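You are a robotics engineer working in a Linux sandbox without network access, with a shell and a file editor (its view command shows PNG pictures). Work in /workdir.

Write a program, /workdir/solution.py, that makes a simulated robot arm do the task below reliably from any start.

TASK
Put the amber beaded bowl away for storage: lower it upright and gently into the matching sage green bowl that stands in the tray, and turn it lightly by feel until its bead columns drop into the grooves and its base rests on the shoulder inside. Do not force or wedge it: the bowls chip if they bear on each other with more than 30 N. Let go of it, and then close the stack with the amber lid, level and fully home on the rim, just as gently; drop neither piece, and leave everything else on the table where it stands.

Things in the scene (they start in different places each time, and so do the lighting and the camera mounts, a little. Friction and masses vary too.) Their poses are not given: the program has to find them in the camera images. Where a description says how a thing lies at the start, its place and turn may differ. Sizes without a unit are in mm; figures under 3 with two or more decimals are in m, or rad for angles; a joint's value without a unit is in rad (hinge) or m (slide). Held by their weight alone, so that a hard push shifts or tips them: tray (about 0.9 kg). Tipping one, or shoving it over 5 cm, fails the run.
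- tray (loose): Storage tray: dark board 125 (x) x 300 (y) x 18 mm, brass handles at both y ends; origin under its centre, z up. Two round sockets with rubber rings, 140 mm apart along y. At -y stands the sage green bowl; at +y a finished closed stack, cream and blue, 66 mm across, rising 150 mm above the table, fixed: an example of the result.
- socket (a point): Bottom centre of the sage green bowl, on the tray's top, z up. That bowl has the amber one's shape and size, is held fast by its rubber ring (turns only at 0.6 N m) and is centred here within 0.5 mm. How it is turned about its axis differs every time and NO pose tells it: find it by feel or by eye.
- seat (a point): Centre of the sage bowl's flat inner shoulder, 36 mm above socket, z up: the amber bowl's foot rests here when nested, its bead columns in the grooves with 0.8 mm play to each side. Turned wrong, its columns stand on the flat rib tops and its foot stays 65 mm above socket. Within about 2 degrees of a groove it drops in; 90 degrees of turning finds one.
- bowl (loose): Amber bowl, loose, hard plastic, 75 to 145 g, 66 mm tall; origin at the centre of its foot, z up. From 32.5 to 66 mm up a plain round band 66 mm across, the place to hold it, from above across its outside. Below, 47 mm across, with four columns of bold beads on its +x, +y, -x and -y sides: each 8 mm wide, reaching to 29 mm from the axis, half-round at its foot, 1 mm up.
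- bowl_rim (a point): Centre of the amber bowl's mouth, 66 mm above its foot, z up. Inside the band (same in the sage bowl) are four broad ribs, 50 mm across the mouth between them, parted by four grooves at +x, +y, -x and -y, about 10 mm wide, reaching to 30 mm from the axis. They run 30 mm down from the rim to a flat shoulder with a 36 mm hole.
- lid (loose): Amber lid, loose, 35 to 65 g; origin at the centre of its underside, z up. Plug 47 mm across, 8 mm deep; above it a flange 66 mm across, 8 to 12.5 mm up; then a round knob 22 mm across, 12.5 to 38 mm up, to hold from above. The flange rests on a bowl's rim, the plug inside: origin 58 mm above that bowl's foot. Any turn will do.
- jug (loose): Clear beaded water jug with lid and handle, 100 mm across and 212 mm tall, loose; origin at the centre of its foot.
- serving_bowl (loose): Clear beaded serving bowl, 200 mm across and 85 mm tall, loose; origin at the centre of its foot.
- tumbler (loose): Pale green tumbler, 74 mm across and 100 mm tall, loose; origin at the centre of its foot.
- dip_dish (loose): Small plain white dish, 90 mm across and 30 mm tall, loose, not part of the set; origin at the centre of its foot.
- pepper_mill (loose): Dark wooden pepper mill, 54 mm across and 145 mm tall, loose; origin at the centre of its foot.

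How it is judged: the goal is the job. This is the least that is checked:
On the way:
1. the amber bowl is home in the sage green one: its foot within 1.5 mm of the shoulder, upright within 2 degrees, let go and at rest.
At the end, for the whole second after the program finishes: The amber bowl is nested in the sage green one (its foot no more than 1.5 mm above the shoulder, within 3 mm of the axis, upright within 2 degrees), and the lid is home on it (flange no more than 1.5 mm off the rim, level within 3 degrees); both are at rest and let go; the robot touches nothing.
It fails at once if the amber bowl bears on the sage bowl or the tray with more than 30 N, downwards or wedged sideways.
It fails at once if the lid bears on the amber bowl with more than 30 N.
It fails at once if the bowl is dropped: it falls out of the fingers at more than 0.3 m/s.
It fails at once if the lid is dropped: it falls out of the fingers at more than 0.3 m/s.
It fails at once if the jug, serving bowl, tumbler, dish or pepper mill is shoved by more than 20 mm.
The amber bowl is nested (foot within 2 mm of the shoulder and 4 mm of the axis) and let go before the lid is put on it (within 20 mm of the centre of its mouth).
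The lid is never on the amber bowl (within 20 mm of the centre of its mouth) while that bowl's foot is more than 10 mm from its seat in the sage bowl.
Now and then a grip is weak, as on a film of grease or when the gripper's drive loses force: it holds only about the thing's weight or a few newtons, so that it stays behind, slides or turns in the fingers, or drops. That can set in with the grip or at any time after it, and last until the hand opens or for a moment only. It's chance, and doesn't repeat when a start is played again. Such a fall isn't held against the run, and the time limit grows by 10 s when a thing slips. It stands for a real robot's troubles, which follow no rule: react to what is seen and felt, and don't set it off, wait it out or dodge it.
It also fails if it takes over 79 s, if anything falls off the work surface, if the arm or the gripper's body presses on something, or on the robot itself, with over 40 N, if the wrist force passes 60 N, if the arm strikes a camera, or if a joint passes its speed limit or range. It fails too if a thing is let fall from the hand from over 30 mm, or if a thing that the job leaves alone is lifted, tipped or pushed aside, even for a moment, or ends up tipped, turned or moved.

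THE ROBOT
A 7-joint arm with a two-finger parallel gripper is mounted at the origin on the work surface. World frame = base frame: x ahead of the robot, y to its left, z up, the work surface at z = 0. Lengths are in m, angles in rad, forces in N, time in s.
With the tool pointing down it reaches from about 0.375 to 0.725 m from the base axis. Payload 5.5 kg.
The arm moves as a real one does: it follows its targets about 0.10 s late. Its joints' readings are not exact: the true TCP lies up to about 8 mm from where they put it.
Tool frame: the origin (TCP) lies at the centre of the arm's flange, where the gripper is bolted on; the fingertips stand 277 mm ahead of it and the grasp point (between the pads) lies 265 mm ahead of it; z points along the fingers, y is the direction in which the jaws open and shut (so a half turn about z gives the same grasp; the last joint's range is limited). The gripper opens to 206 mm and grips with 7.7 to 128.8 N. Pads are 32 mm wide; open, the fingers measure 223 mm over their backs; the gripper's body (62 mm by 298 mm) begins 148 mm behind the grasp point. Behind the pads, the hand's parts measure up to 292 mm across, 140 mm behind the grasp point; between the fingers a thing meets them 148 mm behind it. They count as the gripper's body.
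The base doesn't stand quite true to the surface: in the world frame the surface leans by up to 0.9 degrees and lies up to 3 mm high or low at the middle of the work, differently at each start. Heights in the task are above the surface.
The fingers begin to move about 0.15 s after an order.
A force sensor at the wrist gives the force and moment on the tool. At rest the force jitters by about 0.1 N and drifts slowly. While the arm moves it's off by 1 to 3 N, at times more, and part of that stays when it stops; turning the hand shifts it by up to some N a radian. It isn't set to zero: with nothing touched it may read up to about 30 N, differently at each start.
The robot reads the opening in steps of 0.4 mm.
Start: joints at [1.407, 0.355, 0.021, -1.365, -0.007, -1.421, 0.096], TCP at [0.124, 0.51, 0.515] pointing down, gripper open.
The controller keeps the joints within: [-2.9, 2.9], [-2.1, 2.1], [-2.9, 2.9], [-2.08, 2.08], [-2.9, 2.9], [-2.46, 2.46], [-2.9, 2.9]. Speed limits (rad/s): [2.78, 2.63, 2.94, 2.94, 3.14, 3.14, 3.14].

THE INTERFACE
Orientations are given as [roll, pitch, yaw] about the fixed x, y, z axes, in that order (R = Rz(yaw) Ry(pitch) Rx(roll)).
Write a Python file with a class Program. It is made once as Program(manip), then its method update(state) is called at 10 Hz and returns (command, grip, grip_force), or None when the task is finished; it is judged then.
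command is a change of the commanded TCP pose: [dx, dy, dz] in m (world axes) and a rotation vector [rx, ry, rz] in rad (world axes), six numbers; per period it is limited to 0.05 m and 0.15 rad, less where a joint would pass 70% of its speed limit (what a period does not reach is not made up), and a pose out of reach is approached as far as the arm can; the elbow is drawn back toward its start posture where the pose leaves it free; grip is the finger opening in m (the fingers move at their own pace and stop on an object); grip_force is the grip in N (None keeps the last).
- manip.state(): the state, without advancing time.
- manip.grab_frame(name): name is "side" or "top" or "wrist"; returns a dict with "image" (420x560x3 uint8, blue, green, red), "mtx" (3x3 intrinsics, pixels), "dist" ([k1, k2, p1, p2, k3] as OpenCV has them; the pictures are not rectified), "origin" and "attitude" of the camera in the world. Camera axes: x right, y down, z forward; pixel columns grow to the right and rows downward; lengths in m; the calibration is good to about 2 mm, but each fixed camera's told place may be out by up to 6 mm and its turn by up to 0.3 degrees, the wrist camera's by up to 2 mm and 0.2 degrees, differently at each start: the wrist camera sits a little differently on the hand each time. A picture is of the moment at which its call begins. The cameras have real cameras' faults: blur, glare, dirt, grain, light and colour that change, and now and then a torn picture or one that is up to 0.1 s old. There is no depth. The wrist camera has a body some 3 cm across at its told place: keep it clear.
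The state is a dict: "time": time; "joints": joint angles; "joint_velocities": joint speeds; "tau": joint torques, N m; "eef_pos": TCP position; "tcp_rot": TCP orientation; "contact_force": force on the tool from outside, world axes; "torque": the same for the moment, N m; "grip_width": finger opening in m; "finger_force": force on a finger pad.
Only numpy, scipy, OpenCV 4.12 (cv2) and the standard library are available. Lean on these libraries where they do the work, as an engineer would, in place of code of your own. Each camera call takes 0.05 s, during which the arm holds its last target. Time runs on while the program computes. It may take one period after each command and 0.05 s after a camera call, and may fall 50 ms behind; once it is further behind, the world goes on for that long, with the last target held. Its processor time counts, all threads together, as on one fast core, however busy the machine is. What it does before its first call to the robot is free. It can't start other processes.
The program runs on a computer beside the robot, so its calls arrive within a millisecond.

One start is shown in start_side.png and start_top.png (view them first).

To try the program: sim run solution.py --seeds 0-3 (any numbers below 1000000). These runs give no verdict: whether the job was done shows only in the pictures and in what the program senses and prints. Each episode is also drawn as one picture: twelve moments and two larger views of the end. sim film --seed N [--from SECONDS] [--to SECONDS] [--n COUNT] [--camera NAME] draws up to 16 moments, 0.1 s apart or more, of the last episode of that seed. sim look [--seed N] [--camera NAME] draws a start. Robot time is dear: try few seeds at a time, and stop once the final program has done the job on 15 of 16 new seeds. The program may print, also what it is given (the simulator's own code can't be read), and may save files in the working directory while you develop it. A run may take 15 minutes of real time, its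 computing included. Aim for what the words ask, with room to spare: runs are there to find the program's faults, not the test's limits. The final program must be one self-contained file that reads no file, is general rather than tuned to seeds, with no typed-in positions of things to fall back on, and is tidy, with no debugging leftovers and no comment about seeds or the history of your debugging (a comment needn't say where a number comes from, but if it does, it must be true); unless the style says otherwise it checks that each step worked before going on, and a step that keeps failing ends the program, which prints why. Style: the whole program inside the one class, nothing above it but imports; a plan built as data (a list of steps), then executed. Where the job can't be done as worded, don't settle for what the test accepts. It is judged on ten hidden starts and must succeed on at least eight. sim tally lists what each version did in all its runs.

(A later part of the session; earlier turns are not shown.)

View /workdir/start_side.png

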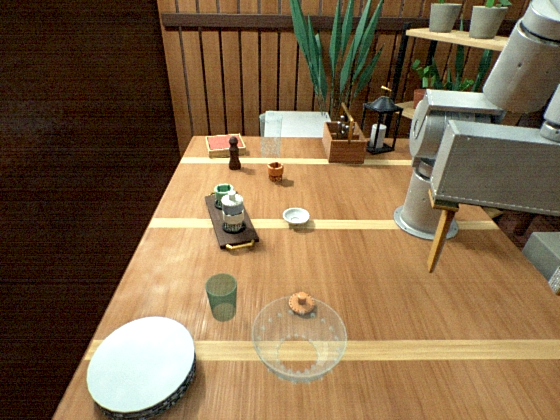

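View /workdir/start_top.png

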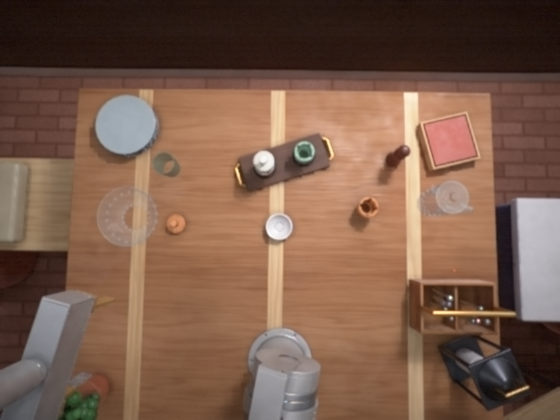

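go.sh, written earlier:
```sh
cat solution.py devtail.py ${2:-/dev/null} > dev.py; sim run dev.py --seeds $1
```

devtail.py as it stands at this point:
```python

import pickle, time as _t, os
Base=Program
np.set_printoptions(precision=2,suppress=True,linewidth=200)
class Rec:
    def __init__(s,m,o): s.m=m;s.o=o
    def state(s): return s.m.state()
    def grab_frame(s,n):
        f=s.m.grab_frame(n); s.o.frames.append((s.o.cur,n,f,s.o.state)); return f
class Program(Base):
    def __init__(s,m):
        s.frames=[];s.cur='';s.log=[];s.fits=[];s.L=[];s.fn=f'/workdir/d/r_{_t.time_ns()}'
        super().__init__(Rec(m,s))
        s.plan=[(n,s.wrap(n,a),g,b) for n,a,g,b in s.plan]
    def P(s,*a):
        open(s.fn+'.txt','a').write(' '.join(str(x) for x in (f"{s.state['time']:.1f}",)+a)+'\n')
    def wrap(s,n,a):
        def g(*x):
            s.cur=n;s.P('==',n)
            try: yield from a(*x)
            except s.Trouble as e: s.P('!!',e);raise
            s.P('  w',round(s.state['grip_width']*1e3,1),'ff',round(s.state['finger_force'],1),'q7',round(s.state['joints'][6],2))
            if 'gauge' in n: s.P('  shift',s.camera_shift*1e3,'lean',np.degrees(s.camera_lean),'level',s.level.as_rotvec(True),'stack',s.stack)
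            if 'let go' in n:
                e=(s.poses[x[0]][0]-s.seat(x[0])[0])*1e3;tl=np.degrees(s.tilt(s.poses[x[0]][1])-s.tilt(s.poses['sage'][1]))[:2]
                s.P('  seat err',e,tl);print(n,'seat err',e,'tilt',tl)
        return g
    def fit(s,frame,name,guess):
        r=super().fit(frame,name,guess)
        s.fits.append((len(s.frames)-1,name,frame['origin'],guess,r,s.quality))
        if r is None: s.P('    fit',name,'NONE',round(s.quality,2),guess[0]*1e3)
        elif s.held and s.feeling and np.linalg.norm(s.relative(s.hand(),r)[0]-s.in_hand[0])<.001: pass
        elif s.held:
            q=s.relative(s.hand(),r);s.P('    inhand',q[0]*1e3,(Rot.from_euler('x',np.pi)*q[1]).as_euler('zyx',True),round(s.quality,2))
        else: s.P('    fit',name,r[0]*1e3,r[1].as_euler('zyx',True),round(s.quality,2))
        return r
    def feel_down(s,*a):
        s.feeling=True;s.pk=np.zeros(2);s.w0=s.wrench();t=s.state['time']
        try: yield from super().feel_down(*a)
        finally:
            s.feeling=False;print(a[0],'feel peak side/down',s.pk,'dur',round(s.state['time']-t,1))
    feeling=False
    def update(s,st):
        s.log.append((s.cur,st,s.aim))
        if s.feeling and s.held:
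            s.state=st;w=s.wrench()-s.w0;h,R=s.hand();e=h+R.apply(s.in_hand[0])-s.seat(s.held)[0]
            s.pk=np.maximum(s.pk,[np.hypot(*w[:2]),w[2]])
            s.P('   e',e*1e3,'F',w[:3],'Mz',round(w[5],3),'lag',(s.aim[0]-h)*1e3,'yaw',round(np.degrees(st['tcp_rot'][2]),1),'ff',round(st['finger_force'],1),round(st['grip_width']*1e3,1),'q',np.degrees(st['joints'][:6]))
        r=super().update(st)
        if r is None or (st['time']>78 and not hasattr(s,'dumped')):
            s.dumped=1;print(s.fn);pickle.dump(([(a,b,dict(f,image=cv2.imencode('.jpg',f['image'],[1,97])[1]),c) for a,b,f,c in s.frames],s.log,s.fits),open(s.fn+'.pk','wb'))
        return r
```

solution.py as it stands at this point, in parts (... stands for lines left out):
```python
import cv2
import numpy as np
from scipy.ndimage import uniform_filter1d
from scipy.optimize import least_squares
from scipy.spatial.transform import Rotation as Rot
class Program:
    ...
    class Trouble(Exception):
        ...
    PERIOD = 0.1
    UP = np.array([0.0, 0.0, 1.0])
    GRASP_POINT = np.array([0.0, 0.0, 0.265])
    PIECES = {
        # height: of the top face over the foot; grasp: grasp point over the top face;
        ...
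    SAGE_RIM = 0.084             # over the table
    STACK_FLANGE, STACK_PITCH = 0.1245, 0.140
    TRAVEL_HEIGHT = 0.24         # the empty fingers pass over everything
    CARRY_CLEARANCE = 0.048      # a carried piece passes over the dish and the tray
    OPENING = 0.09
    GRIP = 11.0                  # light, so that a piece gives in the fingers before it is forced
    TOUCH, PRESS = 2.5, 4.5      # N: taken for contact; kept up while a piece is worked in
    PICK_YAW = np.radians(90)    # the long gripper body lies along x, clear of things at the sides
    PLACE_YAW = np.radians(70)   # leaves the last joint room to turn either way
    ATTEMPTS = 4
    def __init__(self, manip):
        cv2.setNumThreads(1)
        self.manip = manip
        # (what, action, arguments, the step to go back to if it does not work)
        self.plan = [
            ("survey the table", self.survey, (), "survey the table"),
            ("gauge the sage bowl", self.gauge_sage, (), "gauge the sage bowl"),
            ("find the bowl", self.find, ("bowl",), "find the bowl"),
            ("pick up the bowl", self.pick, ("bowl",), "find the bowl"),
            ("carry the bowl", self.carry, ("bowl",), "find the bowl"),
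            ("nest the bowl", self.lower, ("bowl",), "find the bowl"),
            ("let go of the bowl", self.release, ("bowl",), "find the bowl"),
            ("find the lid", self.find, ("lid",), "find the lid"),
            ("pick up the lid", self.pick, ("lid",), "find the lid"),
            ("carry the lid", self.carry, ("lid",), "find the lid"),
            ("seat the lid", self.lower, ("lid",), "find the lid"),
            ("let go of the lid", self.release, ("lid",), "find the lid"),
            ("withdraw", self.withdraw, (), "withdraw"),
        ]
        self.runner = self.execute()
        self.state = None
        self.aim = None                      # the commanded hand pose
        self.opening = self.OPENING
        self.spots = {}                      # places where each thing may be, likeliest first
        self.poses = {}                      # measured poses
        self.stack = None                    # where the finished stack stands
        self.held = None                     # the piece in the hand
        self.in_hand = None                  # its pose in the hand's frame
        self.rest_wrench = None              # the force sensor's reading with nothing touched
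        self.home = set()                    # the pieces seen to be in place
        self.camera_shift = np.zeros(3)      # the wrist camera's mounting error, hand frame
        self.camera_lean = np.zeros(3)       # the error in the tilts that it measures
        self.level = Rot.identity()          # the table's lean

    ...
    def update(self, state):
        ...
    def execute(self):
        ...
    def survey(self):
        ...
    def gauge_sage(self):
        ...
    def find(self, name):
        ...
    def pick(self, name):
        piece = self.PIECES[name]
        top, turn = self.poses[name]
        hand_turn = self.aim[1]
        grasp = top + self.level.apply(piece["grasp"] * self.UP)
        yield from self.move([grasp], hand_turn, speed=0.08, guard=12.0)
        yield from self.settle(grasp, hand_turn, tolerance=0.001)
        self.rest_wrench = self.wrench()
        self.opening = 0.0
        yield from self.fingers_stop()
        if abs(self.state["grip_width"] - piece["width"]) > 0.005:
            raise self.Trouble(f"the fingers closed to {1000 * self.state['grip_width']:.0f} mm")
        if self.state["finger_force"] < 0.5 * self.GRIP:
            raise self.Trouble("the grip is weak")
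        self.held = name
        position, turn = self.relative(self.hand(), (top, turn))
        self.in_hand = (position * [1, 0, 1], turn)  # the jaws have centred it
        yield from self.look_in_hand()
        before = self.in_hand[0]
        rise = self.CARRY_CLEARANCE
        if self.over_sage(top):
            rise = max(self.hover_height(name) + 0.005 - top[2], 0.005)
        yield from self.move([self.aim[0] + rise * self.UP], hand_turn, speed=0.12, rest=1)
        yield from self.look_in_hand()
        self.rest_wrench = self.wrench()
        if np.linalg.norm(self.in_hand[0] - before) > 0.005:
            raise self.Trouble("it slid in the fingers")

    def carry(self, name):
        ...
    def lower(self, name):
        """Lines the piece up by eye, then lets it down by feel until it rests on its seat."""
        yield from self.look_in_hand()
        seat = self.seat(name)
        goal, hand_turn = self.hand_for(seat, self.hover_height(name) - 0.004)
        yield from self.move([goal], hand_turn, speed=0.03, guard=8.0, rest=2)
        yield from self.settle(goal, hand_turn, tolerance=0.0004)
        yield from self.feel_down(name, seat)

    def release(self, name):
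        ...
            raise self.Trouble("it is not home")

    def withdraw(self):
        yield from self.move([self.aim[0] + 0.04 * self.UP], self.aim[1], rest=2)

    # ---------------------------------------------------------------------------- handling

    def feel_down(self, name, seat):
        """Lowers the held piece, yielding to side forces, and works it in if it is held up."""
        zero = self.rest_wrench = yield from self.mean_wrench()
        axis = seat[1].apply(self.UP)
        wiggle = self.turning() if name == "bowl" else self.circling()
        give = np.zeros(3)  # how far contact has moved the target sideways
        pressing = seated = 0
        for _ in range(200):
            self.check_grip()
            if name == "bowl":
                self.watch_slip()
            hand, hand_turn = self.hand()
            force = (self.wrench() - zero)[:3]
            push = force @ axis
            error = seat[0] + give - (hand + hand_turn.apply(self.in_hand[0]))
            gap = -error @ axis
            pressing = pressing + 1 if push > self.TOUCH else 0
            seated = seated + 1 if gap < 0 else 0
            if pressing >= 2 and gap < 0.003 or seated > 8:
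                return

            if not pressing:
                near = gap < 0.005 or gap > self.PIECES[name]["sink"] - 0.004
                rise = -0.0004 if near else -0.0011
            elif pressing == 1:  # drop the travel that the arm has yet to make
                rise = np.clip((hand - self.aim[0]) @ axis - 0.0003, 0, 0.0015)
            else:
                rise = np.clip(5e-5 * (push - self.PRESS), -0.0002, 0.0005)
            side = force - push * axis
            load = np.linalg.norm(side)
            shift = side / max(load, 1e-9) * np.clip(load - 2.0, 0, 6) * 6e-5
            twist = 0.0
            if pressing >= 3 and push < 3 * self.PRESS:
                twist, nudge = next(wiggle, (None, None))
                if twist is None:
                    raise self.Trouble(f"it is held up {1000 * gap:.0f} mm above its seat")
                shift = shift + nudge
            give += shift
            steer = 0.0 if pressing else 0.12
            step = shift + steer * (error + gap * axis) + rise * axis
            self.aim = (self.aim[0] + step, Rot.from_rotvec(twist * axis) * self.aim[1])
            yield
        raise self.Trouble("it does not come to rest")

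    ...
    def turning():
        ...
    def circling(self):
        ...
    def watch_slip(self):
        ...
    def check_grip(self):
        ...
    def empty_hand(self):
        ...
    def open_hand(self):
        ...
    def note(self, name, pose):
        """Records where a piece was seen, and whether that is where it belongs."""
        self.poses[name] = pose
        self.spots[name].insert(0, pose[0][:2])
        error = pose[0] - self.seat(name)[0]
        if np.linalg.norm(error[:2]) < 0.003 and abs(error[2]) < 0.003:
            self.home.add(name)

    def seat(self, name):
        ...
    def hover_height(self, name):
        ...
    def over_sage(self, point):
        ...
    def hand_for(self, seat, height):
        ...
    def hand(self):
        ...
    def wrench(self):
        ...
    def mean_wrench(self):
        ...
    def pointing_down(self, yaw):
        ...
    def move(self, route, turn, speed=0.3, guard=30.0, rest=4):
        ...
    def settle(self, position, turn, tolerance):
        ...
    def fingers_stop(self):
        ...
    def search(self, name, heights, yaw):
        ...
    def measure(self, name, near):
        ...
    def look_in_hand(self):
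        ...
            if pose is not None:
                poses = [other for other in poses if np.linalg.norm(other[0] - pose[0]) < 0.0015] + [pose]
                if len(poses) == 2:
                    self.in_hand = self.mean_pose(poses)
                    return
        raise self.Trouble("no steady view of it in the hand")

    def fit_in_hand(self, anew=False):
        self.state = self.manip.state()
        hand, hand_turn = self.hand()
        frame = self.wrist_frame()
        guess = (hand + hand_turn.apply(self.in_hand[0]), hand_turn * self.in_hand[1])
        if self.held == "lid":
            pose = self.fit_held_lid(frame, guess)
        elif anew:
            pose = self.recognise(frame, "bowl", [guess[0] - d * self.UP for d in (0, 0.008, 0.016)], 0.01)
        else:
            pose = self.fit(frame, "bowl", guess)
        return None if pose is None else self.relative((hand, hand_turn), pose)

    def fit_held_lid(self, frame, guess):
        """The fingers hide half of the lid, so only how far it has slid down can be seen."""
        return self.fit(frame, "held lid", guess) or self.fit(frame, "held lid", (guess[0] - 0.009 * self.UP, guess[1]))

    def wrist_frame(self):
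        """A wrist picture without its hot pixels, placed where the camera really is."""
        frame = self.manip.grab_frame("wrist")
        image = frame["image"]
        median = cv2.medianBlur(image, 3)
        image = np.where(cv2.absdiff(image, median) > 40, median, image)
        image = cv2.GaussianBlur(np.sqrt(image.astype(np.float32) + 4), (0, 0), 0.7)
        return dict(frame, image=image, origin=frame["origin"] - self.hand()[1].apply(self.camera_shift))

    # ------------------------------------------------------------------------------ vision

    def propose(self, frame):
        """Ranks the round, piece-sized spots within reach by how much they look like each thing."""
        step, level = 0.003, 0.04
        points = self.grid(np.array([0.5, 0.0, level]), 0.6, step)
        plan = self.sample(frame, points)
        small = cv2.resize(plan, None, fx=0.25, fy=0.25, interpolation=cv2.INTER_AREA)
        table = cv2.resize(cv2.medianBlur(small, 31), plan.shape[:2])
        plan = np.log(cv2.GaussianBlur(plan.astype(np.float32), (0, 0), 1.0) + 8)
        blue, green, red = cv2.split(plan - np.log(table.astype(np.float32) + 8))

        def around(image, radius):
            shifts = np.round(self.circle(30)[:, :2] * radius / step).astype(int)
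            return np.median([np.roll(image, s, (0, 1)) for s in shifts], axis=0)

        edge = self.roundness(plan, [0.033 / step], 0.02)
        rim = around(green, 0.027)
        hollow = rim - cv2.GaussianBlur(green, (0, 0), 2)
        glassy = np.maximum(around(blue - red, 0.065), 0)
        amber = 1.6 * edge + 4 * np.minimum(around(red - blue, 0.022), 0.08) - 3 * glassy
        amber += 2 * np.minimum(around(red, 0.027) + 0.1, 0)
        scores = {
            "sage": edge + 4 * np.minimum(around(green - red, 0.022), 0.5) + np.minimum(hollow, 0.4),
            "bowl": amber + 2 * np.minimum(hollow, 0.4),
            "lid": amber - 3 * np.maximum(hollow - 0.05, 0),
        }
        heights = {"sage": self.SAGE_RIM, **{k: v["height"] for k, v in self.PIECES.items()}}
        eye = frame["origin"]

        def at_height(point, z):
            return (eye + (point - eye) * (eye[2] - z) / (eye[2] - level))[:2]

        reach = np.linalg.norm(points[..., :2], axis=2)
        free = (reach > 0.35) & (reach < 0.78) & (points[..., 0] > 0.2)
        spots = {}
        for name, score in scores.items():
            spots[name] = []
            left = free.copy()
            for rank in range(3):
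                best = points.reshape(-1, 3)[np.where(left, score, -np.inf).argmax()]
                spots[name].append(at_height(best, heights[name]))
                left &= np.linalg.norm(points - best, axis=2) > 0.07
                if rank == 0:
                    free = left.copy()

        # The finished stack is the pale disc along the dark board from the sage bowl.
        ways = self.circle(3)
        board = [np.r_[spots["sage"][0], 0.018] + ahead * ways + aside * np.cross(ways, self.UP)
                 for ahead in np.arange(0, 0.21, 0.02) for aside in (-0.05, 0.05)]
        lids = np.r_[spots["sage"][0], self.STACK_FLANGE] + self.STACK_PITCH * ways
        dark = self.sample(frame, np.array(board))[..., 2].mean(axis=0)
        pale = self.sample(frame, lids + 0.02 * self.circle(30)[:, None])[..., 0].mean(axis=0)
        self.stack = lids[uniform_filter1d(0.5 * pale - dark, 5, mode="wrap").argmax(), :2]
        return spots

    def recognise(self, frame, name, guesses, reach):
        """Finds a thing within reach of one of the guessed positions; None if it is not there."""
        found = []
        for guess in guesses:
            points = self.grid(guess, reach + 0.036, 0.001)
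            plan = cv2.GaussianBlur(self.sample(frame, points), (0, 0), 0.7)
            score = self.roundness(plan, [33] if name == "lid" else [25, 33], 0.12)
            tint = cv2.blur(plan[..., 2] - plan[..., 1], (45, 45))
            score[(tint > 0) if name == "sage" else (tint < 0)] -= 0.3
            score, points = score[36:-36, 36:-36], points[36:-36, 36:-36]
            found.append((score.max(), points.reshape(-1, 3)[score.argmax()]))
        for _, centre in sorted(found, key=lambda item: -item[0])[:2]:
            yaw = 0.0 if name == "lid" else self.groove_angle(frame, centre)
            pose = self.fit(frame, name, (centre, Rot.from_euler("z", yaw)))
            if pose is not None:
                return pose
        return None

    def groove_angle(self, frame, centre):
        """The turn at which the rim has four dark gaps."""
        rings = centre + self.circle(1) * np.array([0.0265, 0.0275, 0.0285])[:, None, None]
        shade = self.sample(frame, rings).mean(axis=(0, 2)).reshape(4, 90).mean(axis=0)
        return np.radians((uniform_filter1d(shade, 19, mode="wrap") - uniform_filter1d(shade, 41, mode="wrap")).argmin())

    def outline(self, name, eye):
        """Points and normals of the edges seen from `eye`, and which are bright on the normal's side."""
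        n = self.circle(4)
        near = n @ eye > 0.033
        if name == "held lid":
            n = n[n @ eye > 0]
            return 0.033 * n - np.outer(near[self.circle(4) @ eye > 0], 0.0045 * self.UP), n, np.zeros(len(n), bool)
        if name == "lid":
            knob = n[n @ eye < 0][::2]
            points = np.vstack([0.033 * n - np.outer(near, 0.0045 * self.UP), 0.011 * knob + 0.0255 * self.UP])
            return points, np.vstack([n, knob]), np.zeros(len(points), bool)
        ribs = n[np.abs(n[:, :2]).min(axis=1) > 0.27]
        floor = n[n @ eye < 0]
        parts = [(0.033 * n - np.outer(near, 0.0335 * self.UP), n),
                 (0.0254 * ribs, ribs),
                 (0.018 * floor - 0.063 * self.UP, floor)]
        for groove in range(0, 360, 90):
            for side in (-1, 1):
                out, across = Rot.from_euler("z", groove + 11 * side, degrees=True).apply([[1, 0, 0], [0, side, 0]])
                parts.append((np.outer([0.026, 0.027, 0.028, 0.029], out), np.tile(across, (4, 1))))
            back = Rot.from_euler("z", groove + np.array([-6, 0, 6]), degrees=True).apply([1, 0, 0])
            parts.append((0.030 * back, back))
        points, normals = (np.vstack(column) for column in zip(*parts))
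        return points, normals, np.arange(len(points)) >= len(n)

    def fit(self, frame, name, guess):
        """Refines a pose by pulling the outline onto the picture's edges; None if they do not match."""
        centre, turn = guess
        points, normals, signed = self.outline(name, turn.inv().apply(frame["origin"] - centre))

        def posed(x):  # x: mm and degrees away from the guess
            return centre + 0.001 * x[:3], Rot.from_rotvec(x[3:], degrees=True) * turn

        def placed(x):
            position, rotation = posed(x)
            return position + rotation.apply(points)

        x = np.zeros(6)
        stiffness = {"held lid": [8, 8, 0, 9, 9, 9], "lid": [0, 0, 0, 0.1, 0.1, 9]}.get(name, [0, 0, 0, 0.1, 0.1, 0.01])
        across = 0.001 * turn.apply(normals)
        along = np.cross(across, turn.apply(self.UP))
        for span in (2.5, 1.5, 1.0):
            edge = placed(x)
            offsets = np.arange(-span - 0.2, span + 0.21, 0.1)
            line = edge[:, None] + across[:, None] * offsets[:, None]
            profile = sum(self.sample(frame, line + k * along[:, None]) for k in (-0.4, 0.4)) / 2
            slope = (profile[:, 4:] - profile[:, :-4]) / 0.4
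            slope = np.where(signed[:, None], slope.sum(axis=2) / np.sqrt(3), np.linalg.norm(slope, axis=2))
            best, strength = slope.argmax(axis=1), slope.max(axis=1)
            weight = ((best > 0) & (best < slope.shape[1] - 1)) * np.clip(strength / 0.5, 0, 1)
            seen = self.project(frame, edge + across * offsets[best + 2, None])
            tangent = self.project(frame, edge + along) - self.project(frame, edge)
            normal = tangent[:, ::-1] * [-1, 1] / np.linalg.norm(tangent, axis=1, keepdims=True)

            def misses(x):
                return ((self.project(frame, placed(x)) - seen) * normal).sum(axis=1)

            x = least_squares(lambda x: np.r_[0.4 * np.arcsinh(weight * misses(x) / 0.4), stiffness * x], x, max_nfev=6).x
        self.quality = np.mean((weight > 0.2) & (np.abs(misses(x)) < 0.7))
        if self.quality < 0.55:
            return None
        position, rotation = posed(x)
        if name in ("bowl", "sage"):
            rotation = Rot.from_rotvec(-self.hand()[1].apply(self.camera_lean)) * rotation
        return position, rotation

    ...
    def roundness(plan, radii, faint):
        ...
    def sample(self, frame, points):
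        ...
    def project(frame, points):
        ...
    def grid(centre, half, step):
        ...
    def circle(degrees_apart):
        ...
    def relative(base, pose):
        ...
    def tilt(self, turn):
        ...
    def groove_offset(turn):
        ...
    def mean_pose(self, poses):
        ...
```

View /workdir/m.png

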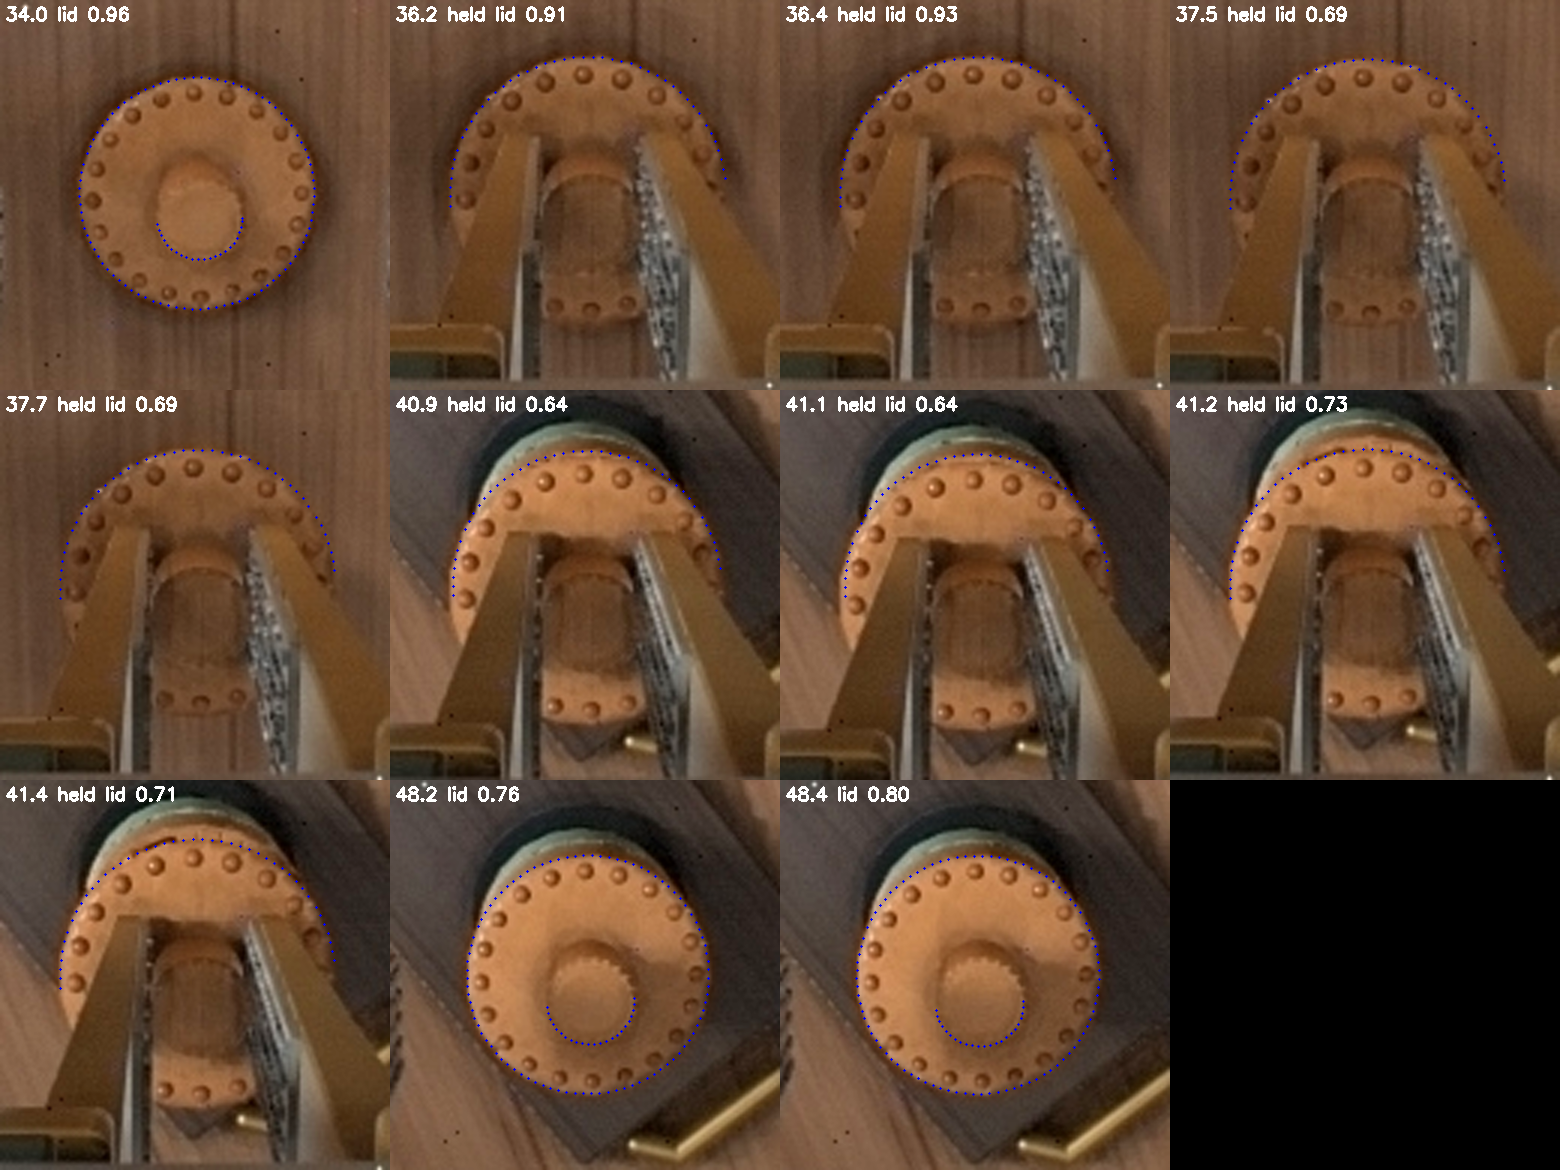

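```bash
cd /workdir; cat > ed.py <<'E'
class Ed:
    def __init__(s,fn): s.fn=fn;s.s=open(fn).read()
    def rep(s,a,b):
        assert s.s.count(a)>=1,a
        s.s=s.s.replace(a,b)
    def between(s,a,b,new):
        i=s.s.index(a);j=s.s.index(b,i);s.s=s.s[:i]+new+s.s[j:]
    def save(s): open(s.fn,'w').write(s.s)
E
python3 - <<'E'
from ed import Ed
e=Ed('solution.py')
e.between('        if name == "held lid":','        if name == "lid":','')
e.between('        stiffness = {','        across =','        stiffness = np.array([0, 0, 0, 0.1, 0.1, 9 if name == "lid" else 0.01])\n')
e.rep('if name in ("bowl", "sage"):','if name != "lid":')
e.rep("0.033 * n - np.outer(near, 0.0045","0.0329 * n - np.outer(near, 0.0045")
e.between("    def fit_in_hand","    def wrist_frame",'''    def fit_in_hand(self, anew=False):
        """The held piece's pose in the hand's frame, from one picture; None if it is not clear."""
        frame = self.wrist_frame()
        if self.held == "lid":
            return self.match_beads(frame)
        hand, hand_turn = frame["hand"]
        guess = (hand + hand_turn.apply(self.in_hand[0]), hand_turn * self.in_hand[1])
        if anew:
            pose = self.recognise(frame, "bowl", [guess[0] - d * self.UP for d in (0, 0.008, 0.016)], 0.01)
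        else:
            pose = self.fit(frame, "bowl", guess)
        return None if pose is None else self.relative(frame["hand"], pose)

    def match_beads(self, frame):
        """The fingers hide the lid's outline, so its slide is read from the beads that still show."""
        first, (position, turn) = self.as_gripped
        reference = self.beads(first, position)
        slides = np.arange(-0.008, 0.02, 0.0005)
        match = [reference @ self.beads(frame, position + slide * self.UP) for slide in slides]
        return (position + slides[np.argmax(match)] * self.UP, turn) if max(match) > 0.5 else None

    def beads(self, frame, position):
        """The shading of the beads before and behind the knob, for a lid at `position` in the hand."""
        hand, hand_turn = frame["hand"]
        radii = np.arange(0.0245, 0.032, 0.0005)[:, None, None]
        patches = []
        for arc in (np.r_[-36:37], np.r_[167:194]):
            points = hand + (position + radii * self.circle(1)[arc]) @ hand_turn.as_matrix().T
            shade = self.sample(frame, points).sum(axis=2)
            shade = (shade - uniform_filter1d(shade, 19, axis=1)).ravel()
            patches.append(shade / (np.linalg.norm(shade) + 1e-6))
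        return np.concatenate(patches) / np.sqrt(2)

''')
e.rep('''        frame = self.manip.grab_frame("wrist")
''','''        self.state = self.manip.state()
        hand = self.hand()
        frame = self.manip.grab_frame("wrist")
''')
e.rep('''origin=frame["origin"] - self.hand()[1].apply(self.camera_shift))''','''hand=hand, origin=frame["origin"] - hand[1].apply(self.camera_shift))''')
e.rep("-self.hand()[1].apply(self.camera_lean)",'-frame["hand"][1].apply(self.camera_lean)')
e.rep('''        yield from self.look_in_hand()
        before =''','''        self.as_gripped = (self.wrist_frame(), self.in_hand)
        yield from self.look_in_hand()
        before =''')
e.rep("        self.rest_wrench = None ","        self.as_gripped = None               # a picture of it, and its pose, when the fingers closed\n        self.rest_wrench = None ")
e.rep('''        # The finished stack is the pale disc along the dark board from the sage bowl.
        ways = self.circle(3)
''','''        # The finished stack is the pale disc along the dark board, on the +y side of the sage bowl.
        ways = self.circle(3)[10:51]
''')
e.rep('0.5 * pale - dark, 5, mode="wrap")','0.5 * pale - dark, 5)')
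e.save()
e=Ed('devtail.py')
e.rep("    def feel_down","""    def match_beads(s,f):
        r=super().match_beads(f);first,(p,t)=s.as_gripped
        s.P('    beads',None if r is None else r[0]*1e3,None if r is None else round(float(s.beads(first,p)@s.beads(f,r[0])),2));return r
    def feel_down""")
e.rep("print(a[0],'feel peak side/down',s.pk,","h,R=s.hand();print(a[0],'end gap',round((h+R.apply(s.in_hand[0])-a[1][0])[2]*1e3,1),'feel peak side/down',s.pk,")
e.rep(",'q',np.degrees(st['joints'][:6])","")
e.save()
E
cat > v5.py <<'E'
import pickle,glob,cv2,numpy as np,sys,time
from solution import *
np.set_printoptions(precision=2,suppress=True,linewidth=200)
fr,log,fits=pickle.load(open(sorted(glob.glob('d/r_*.pk'))[-1],'rb'))
class M:
    def state(s):return s.st
    def grab_frame(s,n):return s.f
m=M();P=Program(m);P.camera_shift=np.array([-1.79,-2.1,0])*1e-3
for cur,n,f,st in fr:
    if 36<st['time']<42:
        m.st=st;m.f=dict(f,image=cv2.imdecode(f['image'],1));F=P.wrist_frame()
        if P.as_gripped is None:P.as_gripped=(F,(np.array([-.00075,0,.017]),None))
        t=time.time();r=P.match_beads(F);t=time.time()-t
        a,(p,_)=P.as_gripped
        print(round(st['time'],1),r and r[0]*1e3,np.array([P.beads(a,p)@P.beads(F,p+d*P.UP) for d in np.arange(-.008,.02,.002)]),round(t,3))
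E
python3 v5.py
```

```text
36.2 [-0.75  0.   17.  ] [0.34 0.49 0.69 0.9  1.   0.91 0.72 0.53 0.37 0.26 0.21 0.18 0.15 0.11] 0.018
36.4 [-0.75  0.   17.  ] [0.35 0.5  0.7  0.91 0.99 0.89 0.71 0.53 0.38 0.27 0.24 0.24 0.22 0.17] 0.018
37.5 [-0.75  0.   17.  ] [0.31 0.45 0.66 0.88 0.99 0.9  0.71 0.51 0.35 0.23 0.17 0.15 0.12 0.06] 0.017
37.7 [-0.75  0.   17.  ] [0.29 0.43 0.65 0.88 0.99 0.9  0.7  0.51 0.34 0.21 0.14 0.12 0.1  0.08] 0.019
40.9 [-0.75  0.   16.5 ] [ 0.33  0.5   0.7   0.87  0.91  0.8   0.64  0.49  0.36  0.26  0.19  0.11  0.04 -0.03] 0.017
41.1 [-0.75  0.   16.5 ] [ 0.33  0.49  0.69  0.85  0.9   0.8   0.63  0.48  0.36  0.26  0.17  0.09  0.02 -0.04] 0.017
41.2 [-0.75  0.   16.5 ] [ 0.33  0.49  0.69  0.86  0.9   0.8   0.63  0.48  0.35  0.24  0.15  0.08  0.01 -0.06] 0.018
41.4 [-0.75  0.   16.5 ] [ 0.34  0.5   0.69  0.86  0.9   0.8   0.64  0.48  0.35  0.25  0.16  0.08  0.01 -0.05] 0.018
```

```bash
cd /workdir; python3 - <<'E'
from ed import Ed
e=Ed('solution.py')
e.rep('''            if name == "bowl":
                self.watch_slip()
''','''            self.watch_slip()
''')
e.rep("rise = -0.0004 if near else -0.0011","rise = -0.0005 if near else -0.0012")
e.save()
e=Ed('devtail.py')
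e.rep("        s.P('    beads'","        if not(s.feeling and r and abs(r[0][2]-s.in_hand[0][2])<.001):s.P('    beads'")
e.save()
E
sh go.sh 2-5
```

```text
seed 2: ran (50.22 s, 0.22 s of it while the program computed)
  peaks (forces smoothed over 0.04 s; joint_speed as a share of its limit): {'wrist_N': 11.19, 'joint_speed': 0.4}
  printed:
    bowl end gap 0.4 feel peak side/down [ 3.07 12.13] dur 7.1
    let go of the bowl seat err [0.1  0.64 0.88] tilt [ 0.02 -0.02]
    lid end gap -0.7 feel peak side/down [1.46 7.78] dur 4.5
    let go of the lid seat err [-0.29 -0.2  -0.36] tilt [0.01 0.24]
    48.9 s: the bowl is nested and the lid is on.
    /workdir/d/r_1799218902026614788
seed 3: ran (52.88 s, 0.23 s of it while the program computed)
  peaks (forces smoothed over 0.04 s; joint_speed as a share of its limit): {'wrist_N': 12.97, 'joint_speed': 0.49}
  printed:
    bowl end gap 0.1 feel peak side/down [1.05 7.55] dur 7.1
    let go of the bowl seat err [0.3  0.5  0.12] tilt [-0.19  0.22]
    lid end gap -0.4 feel peak side/down [ 2.96 11.76] dur 6.1
    let go of the lid seat err [-1.73  1.44  1.35] tilt [-0.27 -0.22]
    51.6 s: the bowl is nested and the lid is on.
    /workdir/d/r_1799218901945556357
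seed 4: ran (49.86 s, 0.21 s of it while the program computed)
  peaks (forces smoothed over 0.04 s; joint_speed as a share of its limit): {'wrist_N': 13.74, 'joint_speed': 0.54}
  printed:
    bowl end gap -0.4 feel peak side/down [2.01 8.23] dur 7.2
    let go of the bowl seat err [ 0.19  0.27 -0.73] tilt [-0.23  0.19]
    lid end gap 0.1 feel peak side/down [ 2.85 12.08] dur 4.4
    let go of the lid seat err [0.07 0.63 1.7 ] tilt [-0.08 -0.4 ]
    48.6 s: the bowl is nested and the lid is on.
    /workdir/d/r_1799218902026056447
seed 5: ran (51.39 s, 0.19 s of it while the program computed)
  peaks (forces smoothed over 0.04 s; joint_speed as a share of its limit): {'wrist_N': 13.87, 'joint_speed': 0.46}
  printed:
    bowl end gap -0.6 feel peak side/down [ 2.11 11.28] dur 7.3
    let go of the bowl seat err [ 0.38  0.22 -0.37] tilt [-0.32  0.32]
    lid end gap -0.8 feel peak side/down [ 1.96 11.44] dur 4.4
    let go of the lid seat err [0.27 0.3  0.33] tilt [-0.34  0.14]
    50.1 s: the bowl is nested and the lid is on.
    /workdir/d/r_1799218902054855930
seed 2 drawn, picture: /workdir/pics/film_10_2.png
seed 3 drawn, picture: /workdir/pics/film_10_3.png
seed 4 drawn, picture: /workdir/pics/film_10_4.png
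seed 5 drawn, picture: /workdir/pics/film_10_5.png
4 run
```

```bash
cd /workdir; cat d/r_1799218901945556357.txt | awk '$1>28'; grep -h -E "NONE|None|shift" d/r_17992189*.txt
```

View /workdir/pics/film_10_3.png

```text
28.2     fit bowl [639.72 -56.52 116.32] [58.06 -0.49  0.4 ] 0.88
28.4     fit bowl [639.74 -56.47 116.46] [58.1  -0.54  0.41] 0.87
28.5   w 90.0 ff 0.0 q7 -0.63
28.5   seat err [0.3  0.5  0.12] [-0.19  0.22]
28.5 == find the lid
30.5     fit lid [363.06 322.91   6.77] [-0.   -0.79 -0.67] 0.98
32.0     fit lid [364.65 322.31   7.13] [-0.    0.02  0.09] 0.94
32.1     fit lid [364.64 322.31   7.26] [ 0.   -0.13  0.22] 0.95
32.3   w 90.0 ff 0.0 q7 -0.7
32.3 == pick up the lid
34.5     beads [-1.51  0.   19.47] 1.0
34.7     beads [-1.51  0.   19.47] 1.0
35.8     beads [-1.51  0.   19.47] 0.99
36.0     beads [-1.51  0.   19.47] 0.99
36.1   w 21.6 ff 11.0 q7 -0.77
36.1 == carry the lid
40.7   w 21.6 ff 11.0 q7 -1.24
40.7 == seat the lid
40.7     beads [-1.51  0.   19.97] 0.86
40.9     beads [-1.51  0.   19.97] 0.85
42.5    e [-0.33  0.08 11.57] F [-0.12 -0.27  0.27] Mz -0.001 lag [ 0.04 -0.37  0.14] yaw 70.0 ff 11.0 21.6
42.6    e [-0.45  0.07 11.28] F [-0.4  -0.02  0.06] Mz 0.005 lag [ 0.15 -0.36  0.44] yaw 70.0 ff 11.0 21.6
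42.7    e [-0.46  0.1  11.05] F [-0.45 -0.28  0.38] Mz 0.0 lag [ 0.15 -0.39  0.67] yaw 70.0 ff 11.0 21.6
42.9    e [-0.48  0.12 10.74] F [-0.22 -0.05  0.09] Mz 0.0 lag [ 0.21 -0.43  0.48] yaw 70.0 ff 11.0 21.6
43.0    e [-0.48  0.06 10.26] F [-0.35 -0.28  0.12] Mz 0.001 lag [ 0.26 -0.39  0.46] yaw 70.0 ff 11.0 21.6
43.2    e [-0.45  0.08  9.78] F [-0.35 -0.3   0.37] Mz -0.001 lag [ 0.28 -0.43  0.44] yaw 70.0 ff 11.0 21.6
43.3    e [-0.35  0.06  9.35] F [-0.19 -0.3   0.23] Mz 0.007 lag [ 0.23 -0.43  0.37] yaw 70.0 ff 11.0 21.6
43.5    e [-0.13  0.02  9.46] F [-0.42 -0.08  0.56] Mz -0.001 lag [ 0.06 -0.4  -0.25] yaw 70.0 ff 11.0 21.6
43.6    e [ 0.08 -0.02  9.48] F [-0.18 -0.07  0.49] Mz 0.003 lag [-0.13 -0.37 -0.76] yaw 70.0 ff 11.0 21.6
43.8    e [ 0.1  -0.01  9.03] F [-0.44 -0.17  0.31] Mz -0.002 lag [-0.16 -0.38 -0.81] yaw 70.0 ff 11.0 21.6
43.9    e [ 0.04 -0.02  8.51] F [-0.32 -0.12  0.19] Mz 0.003 lag [-0.13 -0.38 -0.79] yaw 70.0 ff 11.0 21.6
44.1    e [ 0.03 -0.02  8.02] F [-0.53 -0.38  0.23] Mz -0.001 lag [-0.12 -0.38 -0.8 ] yaw 70.0 ff 11.0 21.6
44.2    e [ 0.05 -0.02  7.56] F [-0.43  0.04  0.12] Mz -0.006 lag [-0.15 -0.38 -0.84] yaw 70.0 ff 11.0 21.6
44.4    e [ 0.06 -0.03  7.1 ] F [-0.3  -0.4   0.35] Mz -0.002 lag [-0.17 -0.37 -0.88] yaw 70.0 ff 11.0 21.6
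44.5    e [ 0.06 -0.04  6.64] F [-0.58 -0.34  0.46] Mz 0.001 lag [-0.19 -0.37 -0.92] yaw 70.0 ff 11.0 21.6
44.7    e [ 0.05 -0.03  6.17] F [-0.33  0.    0.1 ] Mz 0.001 lag [-0.18 -0.37 -0.96] yaw 70.0 ff 11.0 21.6
44.8    e [ 0.06 -0.04  5.74] F [-0.32 -0.29  0.27] Mz -0.0 lag [-0.2  -0.37 -1.02] yaw 70.0 ff 11.0 21.6
45.0    e [ 0.07 -0.03  5.31] F [-0.52 -0.19  0.15] Mz 0.009 lag [-0.22 -0.37 -1.09] yaw 70.0 ff 11.0 21.6
45.1    e [ 0.09 -0.03  4.88] F [-0.34 -0.11  0.08] Mz -0.002 lag [-0.24 -0.37 -1.16] yaw 70.0 ff 11.0 21.6
45.3    e [ 0.1  -0.03  4.45] F [-0.1  -0.1  -0.03] Mz 0.004 lag [-0.26 -0.36 -1.23] yaw 70.0 ff 11.0 21.6
45.4    e [ 0.11 -0.03  4.03] F [-0.21  0.04  0.39] Mz 0.004 lag [-0.28 -0.36 -1.31] yaw 70.0 ff 11.0 21.6
45.6    e [ 0.12 -0.05  3.61] F [-0.32 -0.17  0.41] Mz -0.002 lag [-0.31 -0.34 -1.39] yaw 70.0 ff 11.0 21.6
45.7    e [ 0.15 -0.02  3.21] F [-0.37 -0.34 -0.03] Mz -0.002 lag [-0.35 -0.36 -1.49] yaw 70.0 ff 11.0 21.6
45.9    e [ 0.16 -0.03  2.8 ] F [-0.08 -0.09  0.34] Mz 0.005 lag [-0.37 -0.35 -1.58] yaw 70.0 ff 11.0 21.6
46.0    e [ 0.18 -0.03  2.39] F [-0.23 -0.05  0.23] Mz 0.003 lag [-0.4  -0.35 -1.68] yaw 70.0 ff 11.0 21.6
46.2    e [ 0.19 -0.03  2.  ] F [-0.29 -0.25  0.21] Mz 0.002 lag [-0.43 -0.34 -1.78] yaw 70.0 ff 11.0 21.6
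46.3    e [ 0.21 -0.02  1.6 ] F [-0.19 -0.16  0.4 ] Mz 0.003 lag [-0.47 -0.34 -1.89] yaw 70.0 ff 11.0 21.6
46.5    e [0.04 0.   0.61] F [-0.06 -0.55  0.24] Mz 0.002 lag [-0.33 -0.36 -1.39] yaw 70.0 ff 11.0 21.6
46.6    e [-0.06 -0.04 -0.33] F [-0.19 -0.44  1.69] Mz -0.003 lag [-0.24 -0.31 -0.95] yaw 70.0 ff 11.0 21.6
46.8    e [-0.06 -0.02 -0.87] F [-0.35 -0.22  2.06] Mz -0.006 lag [-0.23 -0.32 -0.92] yaw 70.0 ff 11.0 21.6
46.9    e [-0.06  0.01 -1.4 ] F [ 0.01 -0.59  1.87] Mz -0.002 lag [-0.22 -0.34 -0.88] yaw 70.0 ff 11.0 21.6
46.9     beads [-1.51 -0.   18.97] 0.85
47.1    e [-0.07  0.02 -1.94] F [ 0.13 -0.43  1.82] Mz -0.004 lag [-0.19 -0.34 -0.84] yaw 70.0 ff 11.0 21.6
47.1     beads [-1.51 -0.   18.47] 0.86
47.2    e [-0.1   0.03 -2.48] F [ 0.21 -0.36  1.88] Mz 0.002 lag [-0.14 -0.35 -0.81] yaw 70.0 ff 11.0 21.6
47.2     beads [-1.51 -0.   16.97] 0.81
47.3     beads [-1.51 -0.   16.97] 0.81
47.4    e [-0.17  0.01 -0.  ] F [-0.46 -0.23  1.91] Mz 0.004 lag [-0.1  -0.36 -0.78] yaw 70.0 ff 11.0 21.6
47.6    e [-0.14  0.05 -0.47] F [-0.45 -0.08  1.47] Mz -0.003 lag [-0.1  -0.39 -0.81] yaw 70.0 ff 11.0 21.6
47.7    e [-0.13  0.04 -1.01] F [-0.41 -0.33  1.62] Mz 0.001 lag [-0.08 -0.38 -0.78] yaw 70.0 ff 11.0 21.6
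47.7     beads [-1.51 -0.   15.47] 0.87
47.9    e [-0.12  0.04 -1.51] F [-0.18 -0.09  1.76] Mz -0.002 lag [-0.07 -0.39 -0.78] yaw 70.0 ff 11.0 21.6
47.9     beads [-1.51 -0.   14.97] 0.86
47.9     beads [-1.51 -0.   14.47] 0.87
48.1    e [-0.13  0.02  0.49] F [-0.79 -0.08  1.8 ] Mz -0.003 lag [-0.07 -0.39 -0.77] yaw 70.0 ff 11.0 21.6
48.2    e [-0.07  0.02  0.04] F [-0.56 -0.02  1.65] Mz -0.006 lag [-0.11 -0.38 -0.82] yaw 70.0 ff 11.0 21.6
48.4    e [-0.05 -0.05 -0.37] F [-1.47  0.86  8.5 ] Mz 0.01 lag [-0.11 -0.31 -0.92] yaw 70.0 ff 12.3 21.6
48.5    e [-0.01 -0.06 -0.4 ] F [-2.73  1.13 11.76] Mz 0.002 lag [-0.16 -0.32 -0.27] yaw 70.0 ff 11.5 21.9
48.5   w 21.9 ff 11.5 q7 -1.21
48.5 == let go of the lid
50.5     fit lid [637.96 -55.12 122.21] [ 0.   -1.    0.37] 0.83
50.6     fit lid [637.94 -55.09 122.26] [ 0.   -0.92  0.29] 0.85
50.8   w 90.0 ff 0.0 q7 -1.2
50.8   seat err [-1.73  1.44  1.35] [-0.27 -0.22]
50.8 == withdraw
51.6   w 90.0 ff 0.0 q7 -1.2
7.1   shift [-1.19 -1.01  0.  ] lean [ 0.05 -0.33  0.  ] level [ 0.6  -0.74  0.  ] stack [0.64 0.07]
7.1   shift [-0.69 -0.84  0.  ] lean [ 0.   -0.37  0.  ] level [ 0.07  0.43 -0.  ] stack [ 0.64 -0.  ]
7.2   shift [-2.82 -0.19  0.  ] lean [-0.04 -0.37  0.  ] level [ 0.73 -0.01  0.  ] stack [0.64 0.09]
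6.8   shift [ 0.37 -0.32  0.  ] lean [-0.14 -0.06  0.  ] level [ 0.89  0.33 -0.  ] stack [0.61 0.2 ]
```

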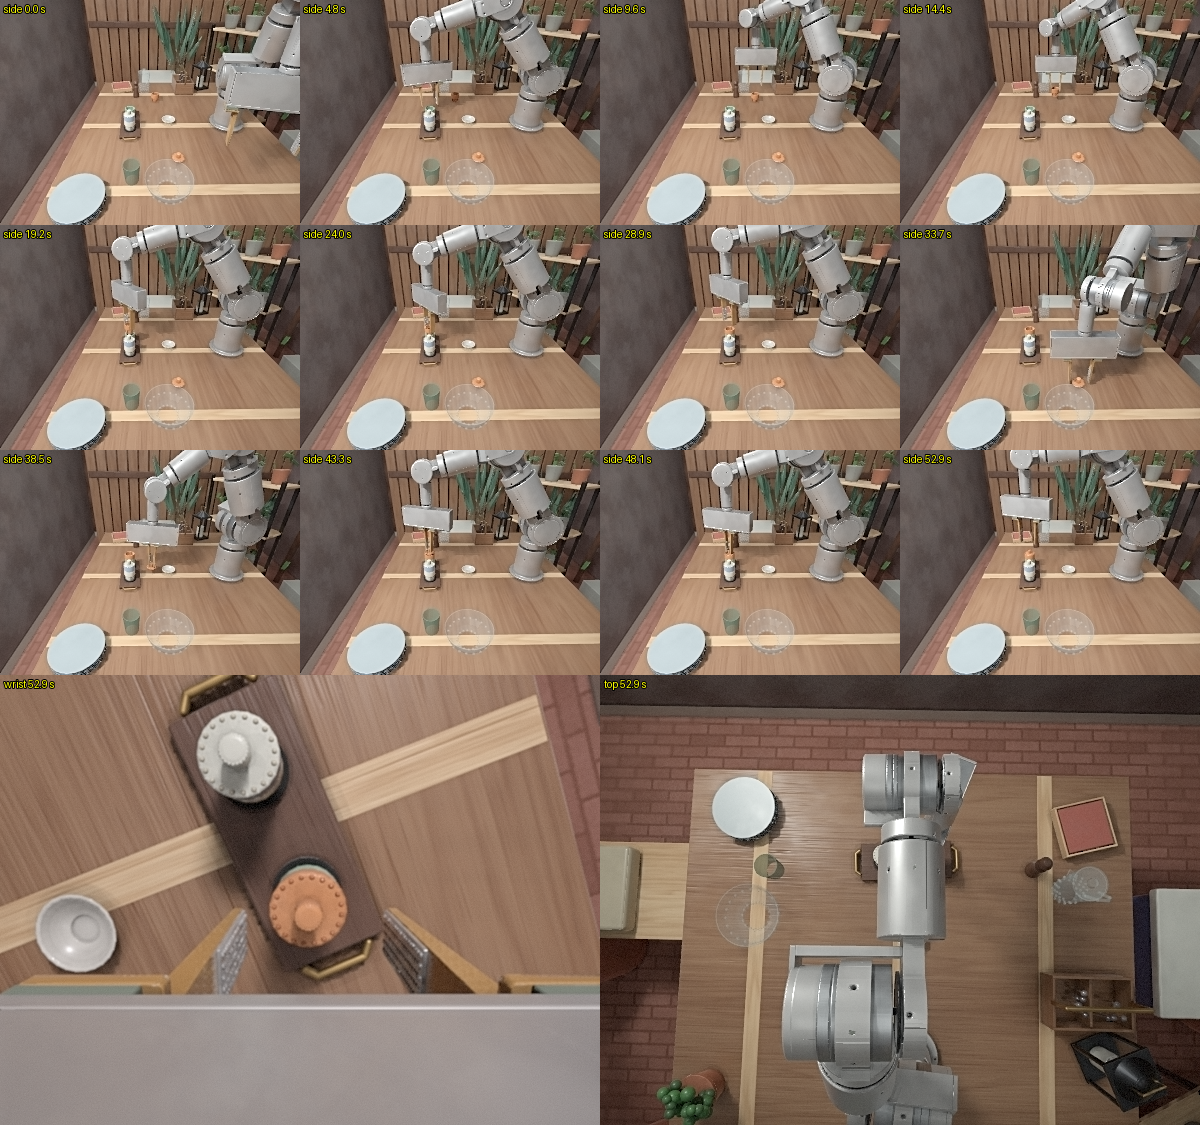

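```bash
cd /workdir; python3 - <<'E'
from ed import Ed
e=Ed('solution.py')
e.rep('''            seated = seated + 1 if gap < 0 else 0
            if pressing >= 2 and gap < 0.003 or seated > 8:
                return
''','''            seated += gap < 0.001  # a weak grip slides on before any force builds up
            if pressing >= 2 and gap < 0.003 or seated > 7:
                self.aim = (self.aim[0] + max((hand - self.aim[0]) @ axis, 0) * axis, self.aim[1])
                return
''')
e.between("        error = pose[0] - self.seat(name)[0]","    def seat",'''        seat = self.seat(name)
        if (np.linalg.norm(pose[0] - seat[0]) < 0.004
                and np.linalg.norm(self.tilt(pose[1]) - self.tilt(seat[1])) < np.radians(4)):
            self.home.add(name)

''')
e.between("        hand_turn = self.aim[1]\n        grasp =","        yield from self.settle(grasp",'''        hand_turn = self.aim[1]
        lean = self.tilt(turn) - self.tilt(self.level)
        if np.linalg.norm(lean) > np.radians(3):  # it has come to rest askew
            hand_turn = Rot.from_rotvec(lean) * hand_turn
        grasp = top - hand_turn.apply(piece["grasp"] * self.UP)
        self.opening = piece["width"] + 0.024
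        yield from self.move([grasp], hand_turn, speed=0.08, guard=12.0)
''')
e.rep('''            score[(tint > 0) if name == "sage" else (tint < 0)] -= 0.3
''','''            score[(tint > 0) if name == "sage" else (tint < 0)] = -1
            if guess[2] > self.SAGE_RIM:
                score[np.linalg.norm(points[..., :2] - self.stack, axis=2) < 0.05] = -1
''')
e.between("        for _, centre in sorted(found","    def groove_angle",'''        for score, centre in sorted(found, key=lambda item: -item[0]):
            if score < 0.3:
                break
            pose = self.fit(frame, "bowl", (centre, Rot.from_euler("z", self.groove_angle(frame, centre))))
            if name == "lid":  # a bowl's rim would pass for the lid's flange
                pose = None if pose else self.fit(frame, "lid", (centre, Rot.identity()))
            if pose is not None:
                return pose
        return None

''')
e.save()
E
cat > v6.py <<'E'
import pickle,glob,cv2,numpy as np,sys,time
from solution import *
np.set_printoptions(precision=2,suppress=True,linewidth=200)
class M:
    def state(s):return s.st
    def grab_frame(s,n):return s.f
m=M();P=Program(m)
for fn in sorted(glob.glob('d/r_*.pk'))[int(sys.argv[1]):]:
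  fr,log,fits=pickle.load(open(fn,'rb'));Q={};X=[];T={}
  for i,name,org,guess,r,q in fits:
    cur,n,f,st=fr[i]
    if r is None or name=='held lid':continue
    Q.setdefault(cur.split()[0]+name[0],[]).append(q)
    if 'nest' in cur:continue
    m.st=st;m.f=dict(f,image=cv2.imdecode(f['image'],1));F=P.wrist_frame();F['origin']=org
    pl=P.sample(F,P.grid(r[0],.022,.001));T.setdefault(name,[]).append((pl[...,2]-pl[...,1]).mean())
    if name=='lid':
        P.fit(F,'bowl',(r[0],Rot.from_euler('z',P.groove_angle(F,r[0]))));X.append(P.quality)
  print({k:round(float(min(v)),2) for k,v in Q.items()},'bowl-on-lid',np.array(X),{k:round(float(np.median(v)),1) for k,v in T.items()})
E
python3 v6.py 0
```

```text
{'gauges': 0.91, 'findb': 0.86, 'pickb': 0.77, 'nestb': 0.67, 'letb': 0.87, 'findl': 0.96, 'letl': 0.76} bowl-on-lid [0.59 0.56 0.56 0.47 0.52] {'sage': -1.8, 'bowl': 2.2, 'lid': 2.0}
{'gauges': 0.86, 'findb': 0.91, 'pickb': 0.79, 'nestb': 0.73, 'letb': 0.87, 'findl': 0.94, 'letl': 0.83} bowl-on-lid [0.57 0.49 0.53 0.49 0.51] {'sage': -1.5, 'bowl': 2.8, 'lid': 2.6}
{'gauges': 0.9, 'findb': 0.85, 'pickb': 0.72, 'nestb': 0.67, 'letb': 0.82, 'findl': 0.95, 'letl': 0.8} bowl-on-lid [0.58 0.56 0.6  0.54 0.55] {'sage': -1.9, 'bowl': 2.5, 'lid': 2.3}
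{'gauges': 0.9, 'findb': 0.93, 'pickb': 0.89, 'nestb': 0.83, 'letb': 0.91, 'findl': 0.97, 'letl': 0.81} bowl-on-lid [0.6  0.55 0.56 0.51 0.57] {'sage': -1.2, 'bowl': 2.3, 'lid': 2.6}
{'gauges': 0.95, 'findb': 0.95, 'pickb': 0.78, 'nestb': 0.65, 'letb': 0.82, 'findl': 0.96, 'letl': 0.89} bowl-on-lid [0.55 0.49 0.49 0.55 0.46] {'sage': -1.1, 'bowl': 2.9, 'lid': 3.0}
```

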